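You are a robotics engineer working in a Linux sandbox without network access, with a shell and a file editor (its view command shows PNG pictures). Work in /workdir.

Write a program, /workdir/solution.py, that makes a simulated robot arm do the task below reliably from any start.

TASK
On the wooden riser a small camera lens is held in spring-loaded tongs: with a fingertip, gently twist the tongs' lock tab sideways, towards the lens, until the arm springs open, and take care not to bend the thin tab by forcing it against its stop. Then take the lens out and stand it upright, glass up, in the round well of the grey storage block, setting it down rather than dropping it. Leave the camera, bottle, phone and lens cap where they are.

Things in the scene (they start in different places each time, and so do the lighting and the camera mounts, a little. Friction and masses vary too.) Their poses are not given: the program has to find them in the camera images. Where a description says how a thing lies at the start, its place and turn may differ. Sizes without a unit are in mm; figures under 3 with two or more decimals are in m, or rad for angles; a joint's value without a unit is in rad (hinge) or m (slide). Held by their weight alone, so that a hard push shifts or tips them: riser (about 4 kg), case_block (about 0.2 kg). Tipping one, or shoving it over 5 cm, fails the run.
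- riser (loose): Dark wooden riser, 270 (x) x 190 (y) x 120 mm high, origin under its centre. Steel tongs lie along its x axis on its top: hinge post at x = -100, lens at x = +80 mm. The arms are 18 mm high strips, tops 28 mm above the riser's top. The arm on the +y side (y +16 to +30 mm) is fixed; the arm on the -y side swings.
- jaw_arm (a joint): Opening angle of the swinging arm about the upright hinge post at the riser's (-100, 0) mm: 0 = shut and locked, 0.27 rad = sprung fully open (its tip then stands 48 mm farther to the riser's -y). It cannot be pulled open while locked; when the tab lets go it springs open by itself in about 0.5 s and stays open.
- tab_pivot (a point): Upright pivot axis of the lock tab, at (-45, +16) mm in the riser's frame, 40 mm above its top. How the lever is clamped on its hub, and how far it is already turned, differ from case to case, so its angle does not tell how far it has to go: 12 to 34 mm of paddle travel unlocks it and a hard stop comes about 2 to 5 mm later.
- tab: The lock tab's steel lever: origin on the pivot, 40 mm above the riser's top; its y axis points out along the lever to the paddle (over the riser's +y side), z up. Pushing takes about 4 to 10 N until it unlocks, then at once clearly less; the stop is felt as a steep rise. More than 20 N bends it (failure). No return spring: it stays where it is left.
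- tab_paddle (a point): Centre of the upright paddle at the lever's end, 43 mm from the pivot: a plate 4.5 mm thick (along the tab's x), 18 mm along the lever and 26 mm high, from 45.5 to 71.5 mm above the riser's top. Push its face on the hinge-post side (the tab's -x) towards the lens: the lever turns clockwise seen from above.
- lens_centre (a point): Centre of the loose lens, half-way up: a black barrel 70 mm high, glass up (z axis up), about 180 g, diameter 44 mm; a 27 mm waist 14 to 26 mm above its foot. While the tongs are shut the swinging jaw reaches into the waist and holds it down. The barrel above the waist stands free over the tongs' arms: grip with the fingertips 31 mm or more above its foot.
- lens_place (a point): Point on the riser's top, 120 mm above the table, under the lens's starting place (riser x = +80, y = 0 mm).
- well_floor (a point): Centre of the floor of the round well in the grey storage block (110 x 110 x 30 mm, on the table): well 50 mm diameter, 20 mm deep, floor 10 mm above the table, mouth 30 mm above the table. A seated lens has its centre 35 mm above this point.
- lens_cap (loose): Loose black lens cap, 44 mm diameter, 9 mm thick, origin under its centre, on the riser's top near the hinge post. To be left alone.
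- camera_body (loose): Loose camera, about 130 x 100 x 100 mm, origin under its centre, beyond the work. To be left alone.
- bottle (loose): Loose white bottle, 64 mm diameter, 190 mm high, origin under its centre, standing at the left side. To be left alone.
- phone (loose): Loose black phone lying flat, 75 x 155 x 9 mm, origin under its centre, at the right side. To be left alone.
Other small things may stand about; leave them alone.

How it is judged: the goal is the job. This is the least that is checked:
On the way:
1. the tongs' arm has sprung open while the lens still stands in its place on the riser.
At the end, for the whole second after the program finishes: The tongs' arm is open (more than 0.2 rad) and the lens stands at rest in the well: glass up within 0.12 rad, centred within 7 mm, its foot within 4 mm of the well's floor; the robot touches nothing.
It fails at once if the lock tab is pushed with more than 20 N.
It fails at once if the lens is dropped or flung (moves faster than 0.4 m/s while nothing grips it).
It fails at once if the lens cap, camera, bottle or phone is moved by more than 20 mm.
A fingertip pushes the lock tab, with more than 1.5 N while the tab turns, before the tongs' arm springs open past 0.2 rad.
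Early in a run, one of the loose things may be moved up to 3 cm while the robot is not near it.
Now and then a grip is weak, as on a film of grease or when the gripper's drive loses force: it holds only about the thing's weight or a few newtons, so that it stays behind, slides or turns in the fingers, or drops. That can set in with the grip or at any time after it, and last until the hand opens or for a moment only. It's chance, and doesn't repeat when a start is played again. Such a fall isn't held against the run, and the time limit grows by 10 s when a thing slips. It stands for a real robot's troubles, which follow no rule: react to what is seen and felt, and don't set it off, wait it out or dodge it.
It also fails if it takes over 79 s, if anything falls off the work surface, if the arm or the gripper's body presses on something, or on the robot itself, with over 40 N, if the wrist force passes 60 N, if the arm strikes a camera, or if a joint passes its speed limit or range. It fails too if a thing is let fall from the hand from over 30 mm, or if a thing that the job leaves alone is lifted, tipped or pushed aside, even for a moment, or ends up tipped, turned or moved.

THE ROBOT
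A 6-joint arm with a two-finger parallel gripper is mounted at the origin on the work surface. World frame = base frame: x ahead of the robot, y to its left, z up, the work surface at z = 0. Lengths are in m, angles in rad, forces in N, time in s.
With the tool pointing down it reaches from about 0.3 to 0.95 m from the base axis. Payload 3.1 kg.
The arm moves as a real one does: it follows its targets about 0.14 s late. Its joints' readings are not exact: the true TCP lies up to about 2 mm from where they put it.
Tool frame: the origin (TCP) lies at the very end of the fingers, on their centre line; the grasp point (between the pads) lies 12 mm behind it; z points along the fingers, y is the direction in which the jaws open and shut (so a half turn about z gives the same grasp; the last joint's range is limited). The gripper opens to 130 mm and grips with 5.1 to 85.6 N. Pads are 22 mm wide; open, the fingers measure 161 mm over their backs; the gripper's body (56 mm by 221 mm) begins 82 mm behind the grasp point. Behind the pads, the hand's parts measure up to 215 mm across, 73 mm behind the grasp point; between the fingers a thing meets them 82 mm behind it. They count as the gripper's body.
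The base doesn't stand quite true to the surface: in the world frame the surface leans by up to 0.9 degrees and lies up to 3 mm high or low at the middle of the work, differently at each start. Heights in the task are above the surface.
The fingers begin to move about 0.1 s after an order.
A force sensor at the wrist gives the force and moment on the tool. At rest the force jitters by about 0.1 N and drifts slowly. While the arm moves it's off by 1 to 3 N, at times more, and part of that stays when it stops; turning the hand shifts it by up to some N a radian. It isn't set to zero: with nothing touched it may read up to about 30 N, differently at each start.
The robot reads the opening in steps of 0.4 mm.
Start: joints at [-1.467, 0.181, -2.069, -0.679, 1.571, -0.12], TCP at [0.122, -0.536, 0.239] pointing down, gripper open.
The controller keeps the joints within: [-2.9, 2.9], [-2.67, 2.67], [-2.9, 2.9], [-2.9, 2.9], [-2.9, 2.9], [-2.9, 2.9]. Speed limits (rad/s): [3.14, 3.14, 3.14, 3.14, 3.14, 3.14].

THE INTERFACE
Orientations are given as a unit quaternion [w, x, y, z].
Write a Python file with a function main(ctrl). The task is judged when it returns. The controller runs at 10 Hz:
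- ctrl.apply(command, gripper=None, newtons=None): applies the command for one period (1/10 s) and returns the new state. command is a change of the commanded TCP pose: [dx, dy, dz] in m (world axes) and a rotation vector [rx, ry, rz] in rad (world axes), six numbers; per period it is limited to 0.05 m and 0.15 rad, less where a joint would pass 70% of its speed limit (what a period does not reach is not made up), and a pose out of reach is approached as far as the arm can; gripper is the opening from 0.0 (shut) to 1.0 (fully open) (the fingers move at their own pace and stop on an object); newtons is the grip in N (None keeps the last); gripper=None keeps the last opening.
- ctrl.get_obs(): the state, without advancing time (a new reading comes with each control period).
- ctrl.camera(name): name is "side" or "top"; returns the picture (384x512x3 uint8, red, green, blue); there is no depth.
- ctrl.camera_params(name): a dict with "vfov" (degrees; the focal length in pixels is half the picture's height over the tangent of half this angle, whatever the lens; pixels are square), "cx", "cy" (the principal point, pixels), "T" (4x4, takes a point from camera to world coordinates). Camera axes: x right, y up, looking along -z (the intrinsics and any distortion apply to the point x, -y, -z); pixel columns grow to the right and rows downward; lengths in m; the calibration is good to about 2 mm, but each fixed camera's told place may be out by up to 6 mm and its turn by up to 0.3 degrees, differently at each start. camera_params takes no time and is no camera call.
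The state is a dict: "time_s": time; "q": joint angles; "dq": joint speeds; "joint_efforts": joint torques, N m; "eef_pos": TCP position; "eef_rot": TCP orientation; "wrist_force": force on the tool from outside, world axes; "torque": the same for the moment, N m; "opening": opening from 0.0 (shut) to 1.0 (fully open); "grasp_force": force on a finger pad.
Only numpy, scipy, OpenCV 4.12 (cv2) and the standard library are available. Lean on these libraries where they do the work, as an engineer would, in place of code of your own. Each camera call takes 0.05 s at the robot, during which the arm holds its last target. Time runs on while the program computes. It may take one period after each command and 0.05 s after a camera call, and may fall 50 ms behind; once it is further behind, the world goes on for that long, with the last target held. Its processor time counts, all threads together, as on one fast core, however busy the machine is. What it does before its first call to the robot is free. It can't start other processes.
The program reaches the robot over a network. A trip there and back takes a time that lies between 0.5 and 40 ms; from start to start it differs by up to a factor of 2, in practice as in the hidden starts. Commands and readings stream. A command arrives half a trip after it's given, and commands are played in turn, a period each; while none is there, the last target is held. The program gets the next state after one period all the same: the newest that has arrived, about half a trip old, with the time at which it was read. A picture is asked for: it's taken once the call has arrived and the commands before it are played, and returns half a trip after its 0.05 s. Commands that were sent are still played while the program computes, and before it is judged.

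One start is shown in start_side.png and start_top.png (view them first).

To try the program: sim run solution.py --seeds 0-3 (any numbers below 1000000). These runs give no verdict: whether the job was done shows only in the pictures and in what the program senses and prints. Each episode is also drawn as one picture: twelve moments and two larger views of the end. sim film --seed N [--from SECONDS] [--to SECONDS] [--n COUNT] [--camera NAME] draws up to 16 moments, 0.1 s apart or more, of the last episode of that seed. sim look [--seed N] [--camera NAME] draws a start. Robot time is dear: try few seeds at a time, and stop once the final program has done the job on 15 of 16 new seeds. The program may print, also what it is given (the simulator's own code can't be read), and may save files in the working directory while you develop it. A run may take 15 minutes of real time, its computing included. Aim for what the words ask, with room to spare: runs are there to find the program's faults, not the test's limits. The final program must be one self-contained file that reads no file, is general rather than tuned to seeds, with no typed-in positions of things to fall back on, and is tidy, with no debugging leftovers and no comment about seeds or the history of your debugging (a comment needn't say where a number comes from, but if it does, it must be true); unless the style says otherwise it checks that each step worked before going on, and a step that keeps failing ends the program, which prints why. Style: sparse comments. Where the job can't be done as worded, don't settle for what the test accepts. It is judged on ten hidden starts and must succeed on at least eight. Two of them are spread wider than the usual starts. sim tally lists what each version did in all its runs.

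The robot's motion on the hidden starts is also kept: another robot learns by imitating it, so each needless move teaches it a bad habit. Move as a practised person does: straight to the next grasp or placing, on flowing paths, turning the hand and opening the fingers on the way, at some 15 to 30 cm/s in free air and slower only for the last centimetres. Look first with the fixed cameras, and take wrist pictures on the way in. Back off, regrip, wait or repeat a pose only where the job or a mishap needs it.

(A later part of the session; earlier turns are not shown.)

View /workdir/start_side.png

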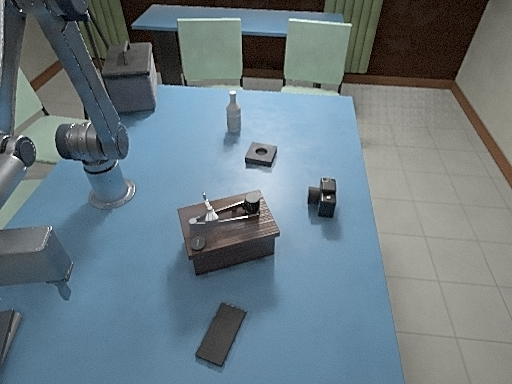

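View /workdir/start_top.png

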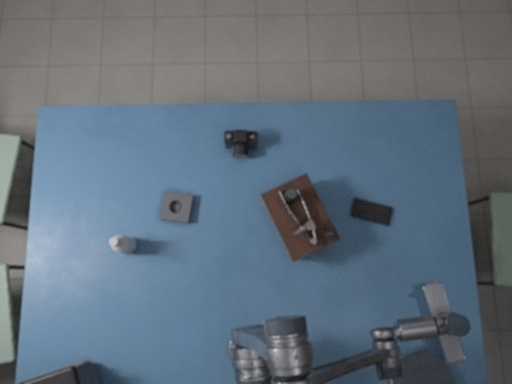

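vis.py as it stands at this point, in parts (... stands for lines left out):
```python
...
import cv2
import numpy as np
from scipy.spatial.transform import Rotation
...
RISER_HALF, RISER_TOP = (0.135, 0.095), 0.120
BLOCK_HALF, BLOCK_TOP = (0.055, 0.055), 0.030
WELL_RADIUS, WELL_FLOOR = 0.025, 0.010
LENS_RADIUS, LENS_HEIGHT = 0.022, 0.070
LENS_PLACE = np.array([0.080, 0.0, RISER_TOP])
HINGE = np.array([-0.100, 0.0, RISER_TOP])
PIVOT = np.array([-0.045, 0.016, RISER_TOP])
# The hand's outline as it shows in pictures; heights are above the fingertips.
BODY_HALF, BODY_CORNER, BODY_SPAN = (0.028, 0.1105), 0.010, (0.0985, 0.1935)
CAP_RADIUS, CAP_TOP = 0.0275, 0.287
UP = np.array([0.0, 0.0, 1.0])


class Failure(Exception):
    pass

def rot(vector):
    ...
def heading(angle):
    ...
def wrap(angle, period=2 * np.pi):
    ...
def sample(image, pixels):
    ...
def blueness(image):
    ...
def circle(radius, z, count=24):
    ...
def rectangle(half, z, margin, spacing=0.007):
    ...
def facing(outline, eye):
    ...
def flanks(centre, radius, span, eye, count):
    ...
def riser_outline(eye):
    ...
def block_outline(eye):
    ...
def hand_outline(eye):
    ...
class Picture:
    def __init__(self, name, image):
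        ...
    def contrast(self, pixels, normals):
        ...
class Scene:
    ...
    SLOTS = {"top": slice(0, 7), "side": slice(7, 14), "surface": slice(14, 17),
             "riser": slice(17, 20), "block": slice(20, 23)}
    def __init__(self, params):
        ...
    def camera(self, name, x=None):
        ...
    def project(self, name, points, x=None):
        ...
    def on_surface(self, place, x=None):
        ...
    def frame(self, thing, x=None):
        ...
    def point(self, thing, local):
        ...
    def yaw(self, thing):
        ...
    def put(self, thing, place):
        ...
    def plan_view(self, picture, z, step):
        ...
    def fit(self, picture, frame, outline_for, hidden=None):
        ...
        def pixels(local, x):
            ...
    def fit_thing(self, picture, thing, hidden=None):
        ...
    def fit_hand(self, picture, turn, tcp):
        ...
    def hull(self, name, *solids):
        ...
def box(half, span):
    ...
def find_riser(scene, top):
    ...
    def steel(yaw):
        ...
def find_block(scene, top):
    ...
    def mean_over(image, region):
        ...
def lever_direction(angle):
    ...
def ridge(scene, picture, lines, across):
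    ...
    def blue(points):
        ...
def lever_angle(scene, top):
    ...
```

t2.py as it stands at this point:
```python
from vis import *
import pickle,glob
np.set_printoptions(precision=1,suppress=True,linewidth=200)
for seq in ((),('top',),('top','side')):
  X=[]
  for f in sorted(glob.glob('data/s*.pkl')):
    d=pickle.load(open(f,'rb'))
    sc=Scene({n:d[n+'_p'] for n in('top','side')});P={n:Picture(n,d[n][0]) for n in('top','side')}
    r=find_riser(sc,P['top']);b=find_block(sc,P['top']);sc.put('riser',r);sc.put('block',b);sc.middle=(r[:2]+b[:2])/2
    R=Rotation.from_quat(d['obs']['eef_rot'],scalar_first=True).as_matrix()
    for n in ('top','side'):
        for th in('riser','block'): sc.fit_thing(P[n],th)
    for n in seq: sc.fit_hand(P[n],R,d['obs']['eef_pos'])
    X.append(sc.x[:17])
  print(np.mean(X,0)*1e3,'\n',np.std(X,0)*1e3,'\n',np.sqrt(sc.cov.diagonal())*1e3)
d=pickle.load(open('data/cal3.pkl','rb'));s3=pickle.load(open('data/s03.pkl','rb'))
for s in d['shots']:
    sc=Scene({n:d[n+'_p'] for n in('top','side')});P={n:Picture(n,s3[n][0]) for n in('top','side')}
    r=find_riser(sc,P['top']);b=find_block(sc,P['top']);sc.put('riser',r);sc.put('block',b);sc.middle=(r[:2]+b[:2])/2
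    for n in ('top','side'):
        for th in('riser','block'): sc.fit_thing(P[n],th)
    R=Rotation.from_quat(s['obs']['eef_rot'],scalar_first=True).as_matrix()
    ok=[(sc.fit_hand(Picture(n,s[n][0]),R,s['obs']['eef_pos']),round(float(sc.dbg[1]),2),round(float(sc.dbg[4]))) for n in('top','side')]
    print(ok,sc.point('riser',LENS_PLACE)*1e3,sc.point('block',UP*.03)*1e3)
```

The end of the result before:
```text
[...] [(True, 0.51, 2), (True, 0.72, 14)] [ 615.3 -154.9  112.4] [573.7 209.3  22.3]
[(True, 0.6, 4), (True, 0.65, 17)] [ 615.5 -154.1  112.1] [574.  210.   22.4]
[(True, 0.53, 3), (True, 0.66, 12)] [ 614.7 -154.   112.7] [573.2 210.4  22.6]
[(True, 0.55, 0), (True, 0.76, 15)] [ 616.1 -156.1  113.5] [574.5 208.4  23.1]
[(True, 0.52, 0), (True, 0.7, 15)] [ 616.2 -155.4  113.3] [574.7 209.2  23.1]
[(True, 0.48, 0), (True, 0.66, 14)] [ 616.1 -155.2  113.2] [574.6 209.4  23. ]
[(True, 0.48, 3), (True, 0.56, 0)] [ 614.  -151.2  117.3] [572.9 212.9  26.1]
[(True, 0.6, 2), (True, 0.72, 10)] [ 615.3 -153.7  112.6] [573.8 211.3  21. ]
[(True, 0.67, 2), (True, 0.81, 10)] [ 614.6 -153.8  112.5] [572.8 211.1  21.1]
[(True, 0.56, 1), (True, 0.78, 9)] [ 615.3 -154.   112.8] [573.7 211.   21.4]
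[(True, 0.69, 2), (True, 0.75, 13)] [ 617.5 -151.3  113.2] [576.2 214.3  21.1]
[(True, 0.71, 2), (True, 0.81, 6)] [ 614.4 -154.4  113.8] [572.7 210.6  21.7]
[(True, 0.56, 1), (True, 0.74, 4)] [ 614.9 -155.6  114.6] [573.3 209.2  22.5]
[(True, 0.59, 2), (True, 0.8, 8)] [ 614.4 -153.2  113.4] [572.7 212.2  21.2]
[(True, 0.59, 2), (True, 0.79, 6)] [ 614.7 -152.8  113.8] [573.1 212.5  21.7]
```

```bash
cd /workdir; sed -i 's/(0.0985, 0.1935)/(0.102, 0.197)/; s/0.0275, 0.287/0.0275, 0.2905/' vis.py
cat > arm.py <<'E'


PERIOD = 0.1
FULL_OPENING = 0.130


def pointing_down(jaw_angle):
    """Tool orientation with the fingers down and the jaws opening along a compass direction."""
    return rot((jaw_angle + np.pi / 2) * UP) * (1, -1, -1)


def rotation_between(start, end):
    return Rotation.from_matrix(end @ start.T).as_rotvec()


def rounded(corners, radius):
    """Points along a path through corners, with each bend cut by a curve."""
    corners = np.array(corners)
    s = np.linspace(0, 1, 20)[:, None]
    points = [corners[:1]]
    for k in range(1, len(corners) - 1):
        ends = []
        for other in (k - 1, k + 1):
            leg = corners[other] - corners[k]
            share = 1.0 if other in (0, len(corners) - 1) else 0.5
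            ends.append(corners[k] + leg * min(share, radius / (np.linalg.norm(leg) + 1e-9)))
        points.append((1 - s) ** 2 * ends[0] + 2 * s * (1 - s) * corners[k] + s ** 2 * ends[1])
    return np.vstack(points + [corners[-1:]])


class Arm:
    def __init__(self, ctrl):
        self.ctrl = ctrl
        self.obs = ctrl.get_obs()
        self.forces = [np.array(self.obs["wrist_force"])]
        self.sync()

    @property
    def tcp(self):
        return np.array(self.obs["eef_pos"])

    @property
    def turn(self):
        return Rotation.from_quat(np.roll(self.obs["eef_rot"], -1)).as_matrix()

    @property
    def gap(self):
        return self.obs["opening"] * FULL_OPENING

    def force(self, count=1):
        return np.mean(self.forces[-count:], 0)

    def sync(self):
        """At rest in free air the commanded pose equals the measured one."""
        self.target, self.target_turn = self.tcp, self.turn

    def step(self, target=None, turn=None, gap=None, newtons=None):
        target = self.target if target is None else np.array(target)
        turn = self.target_turn if turn is None else turn
        command = np.r_[target - self.target, rotation_between(self.target_turn, turn)]
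        self.obs = self.ctrl.apply(command, None if gap is None else gap / FULL_OPENING, newtons)
        self.target, self.target_turn = target, turn
        self.forces.append(np.array(self.obs["wrist_force"]))

    def settle(self):
        for _ in range(6):
            before = self.tcp
            self.step()
            if np.linalg.norm(self.tcp - before) < 0.0007:
                break

    def move(self, corners, turn=None, gap=None, gap_from=0.0, speed=0.28, radius=0.05, turn_span=(0, 1), stop=None):
        """Flow along a rounded path; returns False if stop() broke it off."""
        path = rounded([self.target, *corners], radius)
        along = np.r_[0, np.cumsum(np.linalg.norm(np.diff(path, axis=0), axis=1) + 1e-9)]
        first = self.target_turn
        twist = np.zeros(3) if turn is None else rotation_between(first, turn)
        ramp = min(0.5, np.sqrt(along[-1] / 0.5))
        duration = max(along[-1] / speed, np.linalg.norm(twist) / (0.85 * np.ptp(turn_span)), ramp) + ramp
        count = int(np.ceil(duration / PERIOD))
        times = (np.arange(count) + 0.5) * PERIOD
        pace = np.sin(np.pi / 2 * np.minimum(np.minimum(times, times[::-1]) / max(ramp, PERIOD), 1)) ** 2
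        for done in np.cumsum(pace) / pace.sum():
            share = np.interp(done, turn_span, (0, 1))
            self.step([np.interp(done * along[-1], along, axis) for axis in path.T],
                      rot(twist * share ** 2 * (3 - 2 * share)) @ first, gap if done >= gap_from else None)
            if stop is not None and stop():
                return False
        return True
E
cat > rec.py <<'E'


import pickle
class Rec:
    def __init__(s,c): s.c=c;s.log=[];s.pics=[];s.notes={}
    def apply(s,cmd,gripper=None,newtons=None):
        o=s.c.apply(cmd,gripper,newtons);s.log.append((np.array(cmd),gripper,o));return o
    def get_obs(s): return s.c.get_obs()
    def camera_params(s,n): return s.c.camera_params(n)
    def camera(s,n):
        im=s.c.camera(n);s.pics.append((n,im,s.c.get_obs() if not s.log else s.log[-1][2],len(s.log)));return im
    def save(s):
        p={n:s.c.camera_params(n) for n in('top','side')}
        f='/workdir/data/r_%.4f_%.4f.pkl'%(p['top']['T'][0][3],p['top']['T'][1][3]);print(f)
        pickle.dump(dict(log=s.log,pics=s.pics,params=p,notes=s.notes),open(f,'wb'))
E
cat > probe_main.py <<'E'
def main(c):
    ctrl=Rec(c)
    try: probe(ctrl)
    finally: ctrl.save()
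def probe(ctrl):
    np.set_printoptions(precision=2,suppress=True,linewidth=200)
    sc=Scene({n:ctrl.camera_params(n) for n in('top','side')});a=Arm(ctrl)
    look=lambda:{n:Picture(n,ctrl.camera(n)) for n in('top','side')}
    P=look()
    r=find_riser(sc,P['top']);b=find_block(sc,P['top']);sc.put('riser',r);sc.put('block',b);sc.middle=(r[:2]+b[:2])/2
    for n in P:
        for th in('riser','block'): sc.fit_thing(P[n],th)
    sc.fit_hand(P['top'],a.turn,a.tcp)
    th0=lever_angle(sc,P['top']);print('lever',np.degrees(th0))
    def pose(th,z=.058,back=0.):
        return sc.point('riser',PIVOT+.046*lever_direction(th)-(.011+back)*heading(th)+z*UP),pointing_down(sc.yaw('riser')+th-.1+np.pi*flip)
    flip=1
    p,R=pose(th0,.1,.009)
    a.move([[.42,-.3,.27],p+.04*UP,p],R,gap=0,radius=.15);a.settle();a.sync()
    P=look()
    for n in P: print(sc.fit_hand(P[n],a.turn,a.tcp),sc.dbg[1],sc.dbg[4])
    x=sc.x.copy();C=sc.cov.copy();print(sc.fit_thing(P['side'],'riser'),sc.dbg[1],sc.dbg[4]);sc.x=x;sc.cov=C
    print(sc.x*1e3)
    def touch(p,label):
        a.move([p+.1*UP,p+.012*UP],R);a.settle();a.step();f0=a.force(2)
        for i in range(70):
            a.step(a.target-.0004*UP)
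            f=a.force()-f0
            if f[2]>.8: print(label,'z-pred',(a.tcp-p)[2]*1e3,(a.target-p)[2]*1e3,f)
            if f[2]>5:break
        a.move([p+.1*UP])
    touch(sc.point('riser',np.array([.0,.075,.12])),'riser')
    p,R=pose(th0,.058,.009)
    a.move([p+.04*UP,p],R,speed=.08);a.settle();a.step();f0=a.force(2);peak=0
    th=th0+.009/.046
    a.move([pose(th)[0]],pose(th)[1]);a.settle()
    for i in range(130):
        th-=.0005/.046;a.step(*pose(th));f=a.force()-f0;t=heading(sc.yaw('riser')+th);ft=-f@t;peak=max(peak,ft)
        print(i,'%.1f ft %.2f fr %.2f fz %.2f lag %.2f'%(np.degrees(th),ft,f@np.cross(UP,t),f[2],(a.target-a.tcp)@t*1e3))
        if ft>12.5 or(peak>3 and ft<.6*peak):break
    for i in range(6):
        a.step();print('hold',-(a.force()-f0)@t,(a.target-a.tcp)@t*1e3)
        if -(a.force()-f0)@t>13:break
    a.move([pose(th,back=.004)[0]]);a.settle();P=look()
    L=sc.point('riser',LENS_PLACE)
    a.move([a.target+.04*UP,L+.1*UP,L+.038*UP],pointing_down(sc.yaw('riser')+np.pi),gap=.075,gap_from=.2,radius=.025);a.settle();look()
    for i in range(8): a.step(gap=0,newtons=25);print(a.gap,a.obs['grasp_force'],a.force()-f0)
    look()
    W=sc.point('block',.01*UP)
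    a.move([L+.13*UP,[*W[:2],L[2]+.13],W+.078*UP]);a.settle();look();print(a.gap,a.obs['grasp_force'],a.force()-f0)
    a.move([W+.066*UP]);a.settle();a.step();f0=a.force(2)
    for i in range(60):
        a.step(a.target-.0007*UP);f=a.force()-f0
        if np.linalg.norm(f)>.8: print('well',(a.tcp-W)*1e3,(a.target-W)[2]*1e3,f)
        if f[2]>4:break
    look()
    if (a.tcp-W)[2]<.048:
        a.move([a.tcp+.005*UP]);a.settle();c=a.target.copy()
        for d in ((1,0,0),(-1,0,0),(0,1,0),(0,-1,0)):
            d=np.array(d);a.step();f0=a.force(2)
            for i in range(30):
                a.step(a.target+d*.0003)
                if -(a.force()-f0)@d>.7:break
            print('wall',d,(a.tcp-W)*1e3);a.move([c]);a.settle()
        a.move([c-.005*UP]);a.settle()
        for i in range(4):a.step(gap=.07)
        a.move([a.target+.08*UP]);a.settle();look()
E
cat vis.py arm.py rec.py probe_main.py > probe.py; sim run probe.py --seeds 3
```

```text
seed 3: ran (23.22 s, 0.07 s of it while the program computed)
  peaks (forces smoothed over 0.04 s; joint_speed as a share of its limit): {'wrist_N': 33.56, 'joint_speed': 0.25}
  printed:
    lever 17.5
    True 0.5319148936170213 1.0404378520431319
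    True 0.7538461538461538 4.600877643329567
    True 0.9076923076923077 1.2288300341984386
    [  -0.47    3.45   -1.12    1.33    0.64    1.37    0.23   -2.81   -2.59    2.12    1.59    1.21    0.49   -0.86   -6.72    5.79   -1.75  535.31 -151.05   -1.98  573.33  213.56 -416.19]
    riser z-pred 3.387675358660622 3.20000000000005 [-4.28  1.04  6.43]
    0 28.1 ft 0.32 fr 0.60 fz -0.67 lag 2.20
    1 27.5 ft -0.17 fr 0.25 fz -0.54 lag 2.08
    2 26.8 ft -0.19 fr 0.40 fz -0.26 lag 2.03
    3 26.2 ft 0.07 fr 0.56 fz -0.33 lag 1.91
    4 25.6 ft 0.12 fr 0.34 fz -0.05 lag 1.66
    5 25.0 ft 0.04 fr -0.07 fz -0.26 lag 1.53
    6 24.4 ft 0.30 fr 0.50 fz -0.31 lag 1.48
    7 23.7 ft 0.13 fr 0.44 fz -0.42 lag 1.43
    8 23.1 ft 0.32 fr 0.61 fz -0.42 lag 1.40
    9 22.5 ft 0.31 fr 0.20 fz -0.39 lag 1.39
    10 21.9 ft 1.52 fr 1.15 fz 0.71 lag 1.68
    11 21.2 ft 2.53 fr 1.77 fz 0.95 lag 2.09
    12 20.6 ft 4.21 fr 3.23 fz 2.49 lag 2.35
    13 20.0 ft 4.80 fr 3.50 fz 2.98 lag 2.48
    14 19.4 ft 5.19 fr 3.32 fz 3.05 lag 2.47
    15 18.7 ft 4.92 fr 3.27 fz 3.16 lag 2.43
    16 18.1 ft 4.67 fr 3.01 fz 3.12 lag 2.38
    17 17.5 ft 4.50 fr 3.13 fz 3.02 lag 2.34
    18 16.9 ft 4.44 fr 2.79 fz 2.89 lag 2.29
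    19 16.3 ft 4.53 fr 2.89 fz 2.77 lag 2.25
    20 15.6 ft 4.23 fr 2.48 fz 2.38 lag 2.18
    21 15.0 ft 4.26 fr 1.64 fz 1.89 lag 1.96
    22 14.4 ft 4.05 fr 1.51 fz 1.38 lag 1.77
    23 13.8 ft 3.38 fr 1.25 fz 0.83 lag 1.63
    24 13.1 ft 3.47 fr 1.23 fz 0.75 lag 1.55
    25 12.5 ft 3.29 fr 0.95 fz 0.54 lag 1.50
    26 11.9 ft 3.38 fr 0.73 fz 0.52 lag 1.46
    27 11.3 ft 3.20 fr 0.66 fz 0.64 lag 1.43
    28 10.6 ft 3.08 fr 0.73 fz 0.29 lag 1.40
    hold 2.7976416827394495 0.9053388846179834
    hold 2.227331967238627 0.6615501283603614
    hold 2.7511361508410657 0.6407750798665895
    hold 2.4718713809384307 0.5990434099862413
    hold 2.3592611804999843 0.5978819413721268
    hold 2.299450803528459 0.5990489634458364
    0.07485319834330419 0.0 [-0.17 -0.22 -0.32]
    0.06274459272894616 0.0 [-0.11 -0.2  -0.19]
    0.04256358337168278 24.969257489610754 [ 0.94 -0.39 -0.45]
    0.04256358337168278 24.96432192347129 [ 0.02 -0.18 -0.26]
    0.04256358337168278 24.96415679102938 [-0.05 -0.19 -0.21]
    0.04256358337168278 24.964193115447415 [-0.05 -0.14 -0.29]
    0.04256358337168278 24.964014337747358 [-0.02 -0.14 -0.27]
    0.04256358337168278 24.96412581858749 [-0.15 -0.09 -0.32]
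    0.04256358337168278 24.985913336277008 [ 0.64  0.07 -1.65]
    well [ 0.54 -0.57 66.39] 65.3 [-0.28  0.09  0.92]
    well [ 0.7  -0.51 66.25] 64.6 [-1.08 -0.39  2.89]
    well [ 1.07 -0.44 66.1 ] 63.899999999999984 [-1.06 -0.25  4.99]
    /workdir/data/r_0.1999_-0.0322.pkl
seed 3 drawn, picture: /workdir/pics/film_20_3.png
1 run
```

View /workdir/pics/film_20_3.png

```bash
cd /workdir; cat > show.py <<'E'
import sys,pickle,cv2,numpy as np
from vis import *
np.set_printoptions(precision=2,suppress=True,linewidth=200)
d=pickle.load(open(sys.argv[1],'rb'));sc=Scene(d['params']);L=[]
for n,im,o,i in d['pics'][2:]:
    if n=='side':
        u=sc.project(n,o['eef_pos']).round();L.append(cv2.resize(cv2.getRectSubPix(im,(120,120),tuple(u)),(600,600),interpolation=cv2.INTER_CUBIC))
L=L[:9]
while len(L)%3:L.append(L[0]*0)
cv2.imwrite('pics/a.png',np.vstack([np.hstack(L[i:i+3]) for i in range(0,len(L),3)])[...,::-1])
if len(sys.argv)>2:
    f0=d['log'][0][2]['wrist_force']
    for c,g,o in d['log']:
        if float(sys.argv[2])<o['time_s']<float(sys.argv[3]):print('%.2f'%o['time_s'],c[:3]*1e3,o['eef_pos']*1e3,o['wrist_force']-f0,o['torque']*100,'%.1f %.1f'%(o['opening']*130,o['grasp_force']))
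E
python3 show.py data/r_0.1999_-0.0322.pkl 14 30
```

View /workdir/pics/a.png

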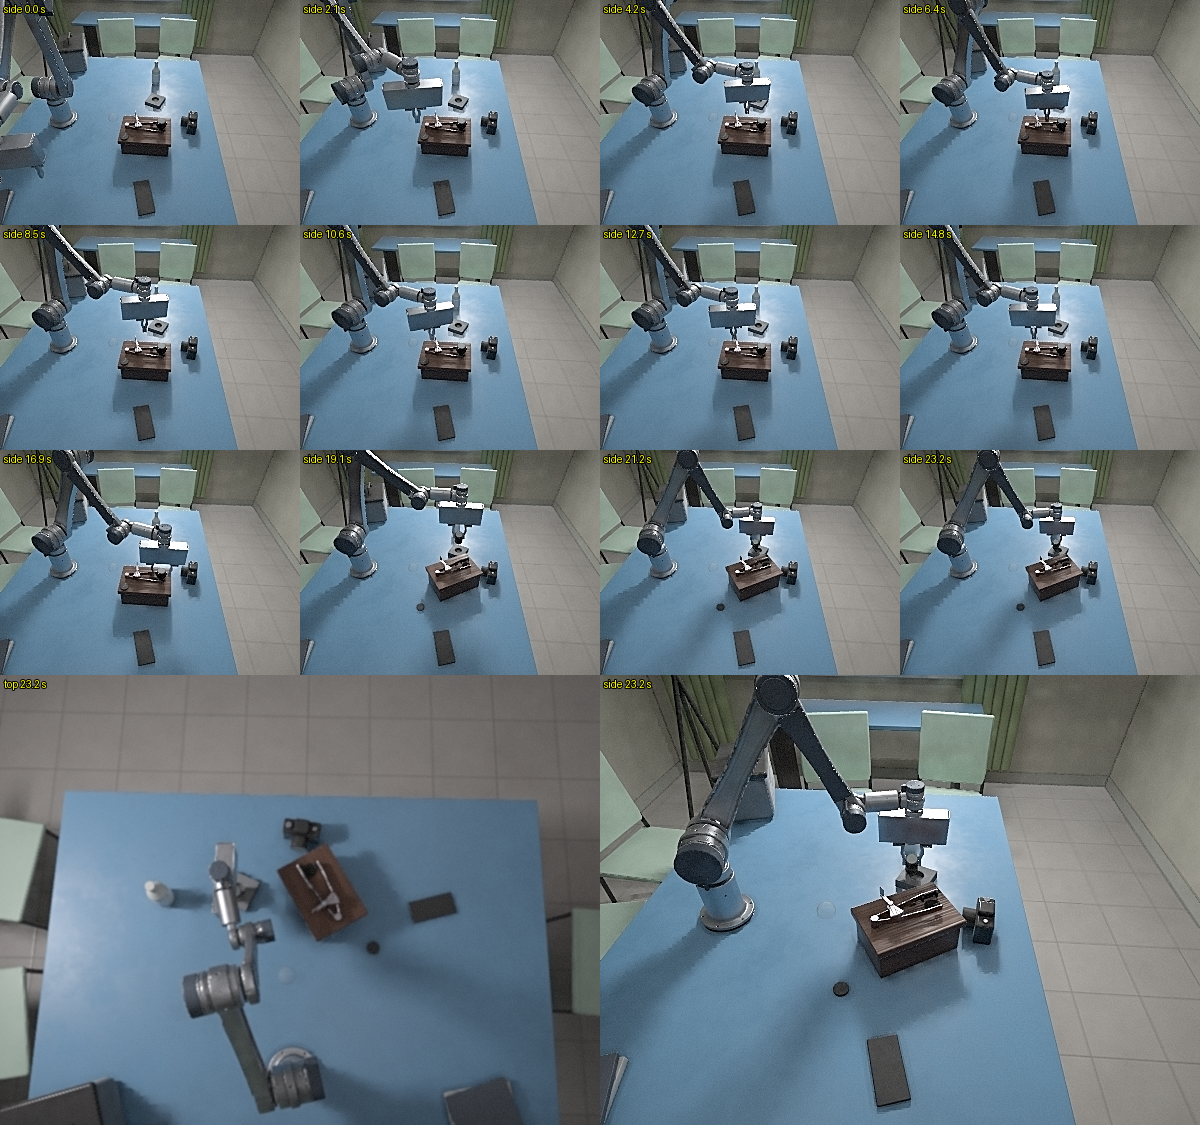

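```text
14.05 [0. 0. 0.] [469.65 -92.4  170.29] [-2.37 -0.2  -0.22] [ 1.82 41.47  8.8 ] 0.4 1.3
14.15 [-1.97 -0.37 -0.01] [469.66 -92.4  170.29] [-2.45 -0.09 -0.29] [ 3.04 41.15  8.77] 0.4 1.3
14.25 [-1.97 -0.37 -0.01] [469.65 -92.41 170.3 ] [-2.04 -0.01 -0.58] [ 1.46 37.45  9.1 ] 0.4 1.3
14.35 [0. 0. 0.] [468.49 -92.   170.3 ] [ 0.43 -0.45 -0.49] [ -0.41 -12.69   7.35] 0.4 0.0
14.45 [0. 0. 0.] [467.12 -91.64 170.06] [ 0.04 -0.42 -0.65] [ -1.03 -10.55   7.52] 0.4 0.0
14.55 [0. 0. 0.] [466.67 -91.4  170.15] [-0.   -0.47 -0.5 ] [ -1.09 -11.28   6.64] 0.4 0.0
14.80 [0.   0.   0.66] [466.18 -91.77 170.28] [-0.13 -0.46 -0.65] [ -1.05 -10.78   6.82] 0.4 0.0
14.90 [0.   0.   5.56] [466.09 -92.3  170.97] [-0.13 -0.61 -1.  ] [ -0.95 -13.42   7.4 ] 0.4 0.0
15.00 [ 0.23 -0.09 13.48] [464.28 -92.06 173.28] [-0.51 -0.24 -2.4 ] [ 0.73 -7.97  6.96] 0.4 0.0
15.10 [ 9.86 -3.91 17.56] [465.07 -92.45 182.84] [-0.89 -0.39 -0.53] [ 0.41 -3.19  7.52] 0.4 0.0
15.20 [24.01 -9.51  3.41] [471.98 -94.97 197.15] [-1.98  0.58  1.35] [6.96 4.91 7.37] 0.4 0.0
15.30 [25.08 -9.94  0.5 ] [ 489.18 -101.68  207.95] [-0.97 -0.8   0.79] [ 2.   -5.68  8.03] 12.5 0.0
15.40 [25.08 -9.94  0.5 ] [ 511.54 -110.62  211.75] [ 0.16  0.55 -0.84] [ 0.58 -9.6   7.41] 40.0 0.0
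15.50 [25.08 -9.94  0.5 ] [ 535.76 -120.31  212.89] [ 0.67  0.01 -0.09] [  0.38 -10.84   7.43] 67.5 0.0
15.60 [25.   -9.91 -0.73] [ 560.65 -130.22  213.46] [ 0.17  0.07 -1.06] [ -0.56 -10.62   7.1 ] 74.1 0.0
15.70 [ 13.92  -5.52 -19.36] [ 585.62 -140.16  212.97] [ 2.51 -1.39  1.27] [ -4.07 -20.93   7.33] 74.9 0.0
15.80 [  0.19  -0.08 -21.42] [ 603.35 -147.33  201.79] [ 2.38 -1.07  0.46] [ -5.97 -27.26   6.85] 74.9 0.0
15.90 [  0.     0.   -13.49] [ 611.01 -151.24  183.58] [ 1.   -0.74 -1.17] [ -4.75 -21.93   6.87] 74.9 0.0
16.00 [ 0.    0.   -5.56] [ 613.37 -153.31  168.13] [ 0.99 -0.81 -1.75] [ -1.57 -14.1    6.51] 74.9 0.0
16.10 [ 0.    0.   -0.66] [ 613.49 -154.12  158.23] [ 0.06 -0.4  -1.71] [ -0.55 -12.66   7.26] 74.9 0.0
16.20 [0. 0. 0.] [ 613.88 -153.74  154.09] [ 0.24 -0.49 -0.5 ] [ -1.42 -11.63   6.6 ] 74.9 0.0
16.30 [0. 0. 0.] [ 614.16 -153.29  152.77] [ 0.27 -0.62  0.16] [ -1.26 -11.44   6.65] 74.9 0.0
16.40 [0. 0. 0.] [ 614.32 -152.45  152.18] [-0.12 -0.85 -0.06] [ -1.37 -10.75   7.3 ] 74.9 0.0
16.50 [0. 0. 0.] [ 614.55 -151.12  151.8 ] [-0.04 -0.68 -0.17] [ -0.8  -11.92   7.85] 74.9 0.0
16.60 [0. 0. 0.] [ 614.62 -150.59  151.55] [-0.17 -0.44 -0.62] [ -2.04 -11.23   7.53] 74.9 0.0
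16.86 [0. 0. 0.] [ 614.57 -150.46  151.28] [-0.18 -0.52 -0.49] [ -0.79 -11.8    6.55] 74.9 0.0
16.96 [0. 0. 0.] [ 614.55 -150.45  151.24] [-0.12 -0.5  -0.37] [  0.46 -11.03   6.47] 62.7 0.0
17.06 [0. 0. 0.] [ 614.58 -150.47  151.25] [ 0.93 -0.69 -0.62] [ -5.53 -25.98   6.96] 42.6 25.0
17.16 [0. 0. 0.] [ 614.58 -150.47  151.25] [ 0.01 -0.48 -0.43] [ -1.77 -13.57   7.21] 42.6 25.0
17.26 [0. 0. 0.] [ 614.58 -150.47  151.25] [-0.06 -0.49 -0.39] [ -2.   -14.19   6.49] 42.6 25.0
17.36 [0. 0. 0.] [ 614.58 -150.47  151.25] [-0.06 -0.44 -0.46] [ -1.92 -13.73   6.74] 42.6 25.0
17.46 [0. 0. 0.] [ 614.58 -150.47  151.25] [-0.03 -0.44 -0.44] [ -1.82 -14.     7.03] 42.6 25.0
17.56 [0. 0. 0.] [ 614.58 -150.47  151.25] [-0.16 -0.39 -0.49] [ -1.78 -13.72   7.44] 42.6 25.0
17.81 [0.   0.   0.68] [ 614.58 -150.47  151.26] [-0.08 -0.3  -0.57] [ -2.1  -13.1    7.08] 42.6 25.0
17.91 [0.   0.   5.73] [ 614.58 -150.48  151.25] [-0.18 -0.41 -0.54] [ -1.79 -13.82   6.54] 42.6 25.0
18.01 [ 0.    0.   13.91] [ 612.47 -149.7   151.96] [-0.27 -0.31 -4.43] [ 4.12 -7.32  6.89] 42.6 25.0
18.11 [-0.    0.01 22.08] [ 609.84 -149.69  158.15] [  4.39  -3.69 -24.81] [ -30.21 -128.65   16.83] 42.6 25.0
18.21 [-0.57  5.07 26.43] [ 605.47 -150.27  170.59] [ -1.82  -0.95 -31.29] [18.05 31.83  8.12] 42.6 25.0
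18.31 [-2.21 19.53 18.73] [ 602.55 -147.21  189.9 ] [ -6.03  -1.21 -33.21] [ 10.77 105.06  11.18] 42.6 25.0
18.41 [-3.07 27.08  4.43] [ 603.38 -136.76  212.85] [ -1.87  -6.12 -26.71] [-85.4   -5.89  22.89] 42.6 25.0
18.51 [-3.13 27.64  0.  ] [ 604.66 -116.2   228.75] [  2.81  -4.36 -23.96] [-53.4  -70.65  24.09] 42.6 25.0
18.61 [-3.13 27.64  0.  ] [606.02 -89.71 238.53] [ 2.34 -0.6  -0.65] [ -7.19 -26.72   7.06] 42.6 25.0
18.71 [-3.13 27.64  0.  ] [604.74 -60.3  242.55] [ 0.28 -0.17 -2.73] [ -0.58 -14.58   7.46] 42.6 25.0
18.81 [-3.13 27.64  0.  ] [601.36 -32.23 242.63] [ 0.06 -0.61 -2.51] [ -2.15 -12.82   7.03] 42.6 25.0
18.91 [-3.13 27.64  0.  ] [598.23  -4.54 242.72] [ 1.06 -0.14 -1.88] [ -0.75 -12.88   6.96] 42.6 25.0
19.01 [-3.13 27.64  0.  ] [595.09  23.12 242.74] [ 0.06 -0.56 -1.89] [ -0.7  -12.48   7.54] 42.6 25.0
19.11 [-3.13 27.64  0.  ] [591.95  50.73 242.75] [ 0.02 -0.42 -2.03] [ -0.65 -12.09   6.68] 42.6 25.0
19.21 [-3.13 27.64  0.  ] [588.73  78.31 242.75] [ 1.37 -0.51 -1.92] [ -1.31 -16.17   7.82] 42.6 25.0
19.31 [-3.13 27.64  0.  ] [584.43 105.83 242.72] [ 0.31 -1.12 -2.51] [-1.54 -8.34  6.98] 42.6 25.0
19.41 [-3.13 27.58 -1.04] [581.06 133.4  242.95] [ 0.45 -1.14 -1.87] [ -1.17 -13.29   7.06] 42.6 25.0
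19.51 [ -2.77  24.47 -11.83] [578.11 160.85 242.34] [ 0.94 -0.9  -1.05] [  3.57 -10.47   6.83] 42.6 25.0
19.61 [ -1.27  11.23 -24.89] [575.49 186.35 235.3 ] [-0.69  1.76 -1.04] [18.16  0.86  7.12] 42.6 25.0
19.71 [ -0.1    0.89 -27.77] [575.48 204.02 219.49] [ 0.29  1.47 -0.34] [ 21.71 -10.88   6.62] 42.6 25.0
19.81 [  0.     0.   -27.81] [574.3  211.14 194.02] [ 1.57 -0.52 -0.85] [  7.39 -10.34   7.02] 42.6 25.0
19.91 [  0.     0.   -27.13] [574.07 213.07 166.64] [-0.58 -0.02 -1.77] [  2.07 -11.62   6.99] 42.6 25.0
20.01 [  0.     0.   -22.08] [573.96 213.4  139.35] [-0.08  0.01 -2.4 ] [ -0.15 -13.14   6.79] 42.6 25.0
20.11 [  0.     0.   -13.91] [573.62 213.26 115.02] [ 0.35 -1.02 -4.05] [ -0.37 -13.61   7.2 ] 42.6 25.0
20.21 [ 0.    0.   -5.73] [573.41 212.62  97.01] [-0.19 -0.25 -3.51] [  0.56 -12.86   6.99] 42.6 25.0
20.31 [ 0.    0.   -0.68] [573.72 211.47  86.78] [-0.49 -0.21 -3.3 ] [ -0.04 -13.04   6.51] 42.6 25.0
20.41 [0. 0. 0.] [573.89 211.31  82.8 ] [ 0.27 -0.22 -2.56] [  1.11 -13.36   7.32] 42.6 25.0
20.51 [0. 0. 0.] [573.68 212.23  81.65] [ 0.15 -0.32 -1.9 ] [ -0.   -12.52   7.52] 42.6 25.0
20.61 [0. 0. 0.] [573.44 212.58  81.19] [ 0.63 -0.23 -1.82] [ -0.55 -13.19   7.67] 42.6 25.0
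20.86 [ 0.    0.   -1.15] [573.03 212.92  80.55] [ 0.32 -0.68 -1.99] [ -0.56 -12.57   7.33] 42.6 25.0
20.96 [ 0.    0.   -4.85] [573.08 212.98  79.73] [ 0.36 -0.31 -1.36] [ -0.49 -12.1    7.15] 42.6 25.0
21.06 [ 0.    0.   -4.85] [573.05 213.    76.57] [ 0.17 -0.42 -2.02] [ -0.76 -13.17   7.08] 42.6 25.0
21.16 [ 0.    0.   -1.15] [572.73 212.91  71.98] [ 0.48 -0.51 -2.28] [ -0.6  -13.01   7.43] 42.6 25.0
21.26 [0. 0. 0.] [573.23 212.97  69.9 ] [-0.45 -0.45  2.8 ] [-7.42  8.6   7.3 ] 42.6 25.0
21.36 [0. 0. 0.] [573.75 213.    69.61] [-0.88 -0.66  4.64] [-10.12  21.83   7.29] 42.6 25.0
21.46 [0. 0. 0.] [573.8  212.99  69.5 ] [-0.62 -0.88  5.63] [-9.41 18.52  7.47] 42.6 25.0
21.56 [ 0.   0.  -0.7] [573.81 213.    69.46] [-1.03 -0.68  6.05] [-10.98  27.59   7.17] 42.6 25.0
21.66 [ 0.   0.  -0.7] [573.98 213.06  69.32] [-1.83 -1.16  8.03] [-16.03  44.4    6.51] 42.6 25.0
21.76 [ 0.   0.  -0.7] [574.35 213.14  69.17] [-1.81 -1.02 10.13] [-18.46  53.59   7.49] 42.6 25.0
```

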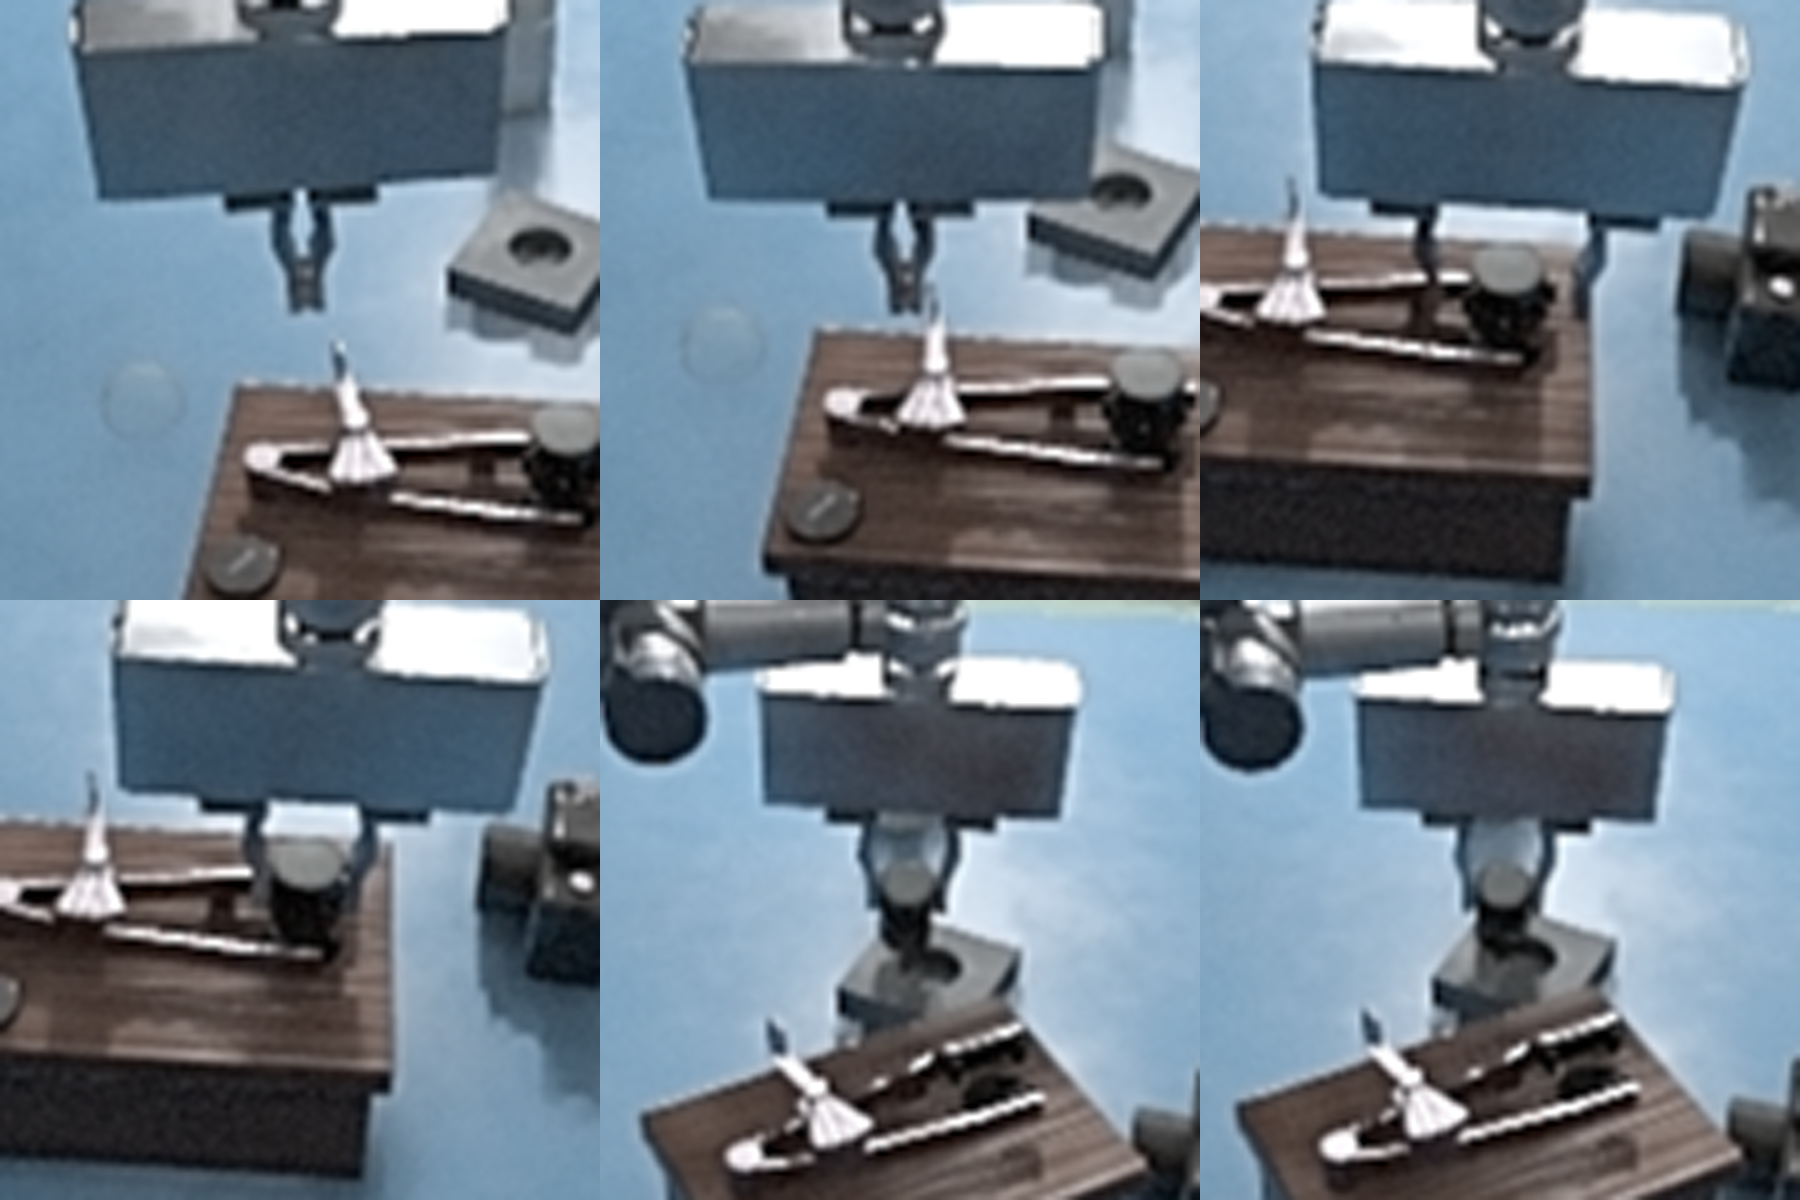

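```bash
cd /workdir; cat > t3.py <<'E'
from vis import *
import pickle,glob
np.set_printoptions(precision=2,suppress=True,linewidth=200)
A={'top':[],'side':[]}
u,v=np.meshgrid(np.arange(-.15,.15,.00025),np.arange(.11,-.11,-.00025));G=np.stack([u,v,u*0+.148],-1)
for f in sorted(glob.glob('data/s*.pkl')):
    d=pickle.load(open(f,'rb'))
    sc=Scene({n:d[n+'_p'] for n in('top','side')});P={n:Picture(n,d[n][0]) for n in('top','side')}
    r=find_riser(sc,P['top']);b=find_block(sc,P['top']);sc.put('riser',r);sc.put('block',b);sc.middle=(r[:2]+b[:2])/2
    for n in P:
        for th in('riser','block'): sc.fit_thing(P[n],th)
    for n in P:A[n].append(sample(P[n].raw,sc.project(n,sc.point('riser',G))))
im=np.vstack([np.mean(A['top'],0)*1.8,np.mean(A['side'],0)*1.4]).clip(0,255).astype('u1')
for y in (440,1320):
  for x in range(40,1200,80):
    for k in range(-400,401,80):cv2.circle(im,(x,y+k),2,(255,255,0) if x!=600 and k else (0,255,0),-1)
cv2.imwrite('pics/a.png',im[...,::-1])
d=pickle.load(open('data/r_0.1999_-0.0322.pkl','rb'))
sc=Scene(d['params'])
for n,im,o,i in d['pics']:
    if n=='top':
        try:print(o['time_s'],find_block(sc,Picture(n,im))*1e3,sc.dbgb)
        except Failure: pass
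L=[o for c,g,o in d['log'] if 10.3<o['time_s']<14.6];F=np.array([o['wrist_force'] for o in L]);T=np.array([o['torque'] for o in L])
print(np.linalg.lstsq(np.c_[F,np.ones(len(F))],T,rcond=None)[0]*1e3)
E
python3 t3.py
```

View /workdir/pics/a.png

```text
0.0667 [ 572.    208.   -423.59] (np.float32(1.3506905), np.float32(0.7217679))
3.2 [ 596.    200.   -412.06] (np.float32(1.3518333), np.float32(0.5949956))
14.55 [ 596.    200.   -412.62] (np.float32(1.3527291), np.float32(0.59606785))
16.6 [ 596.    200.   -414.77] (np.float32(1.3484777), np.float32(0.5711179))
17.5583 [ 596.    200.   -413.81] (np.float32(1.3559166), np.float32(0.5705334))
[[   0.59 -222.46   -5.98]
 [  62.36  -46.35    5.53]
 [  78.23  -13.59    3.42]
 [  -6.24 1767.76  122.32]]
```

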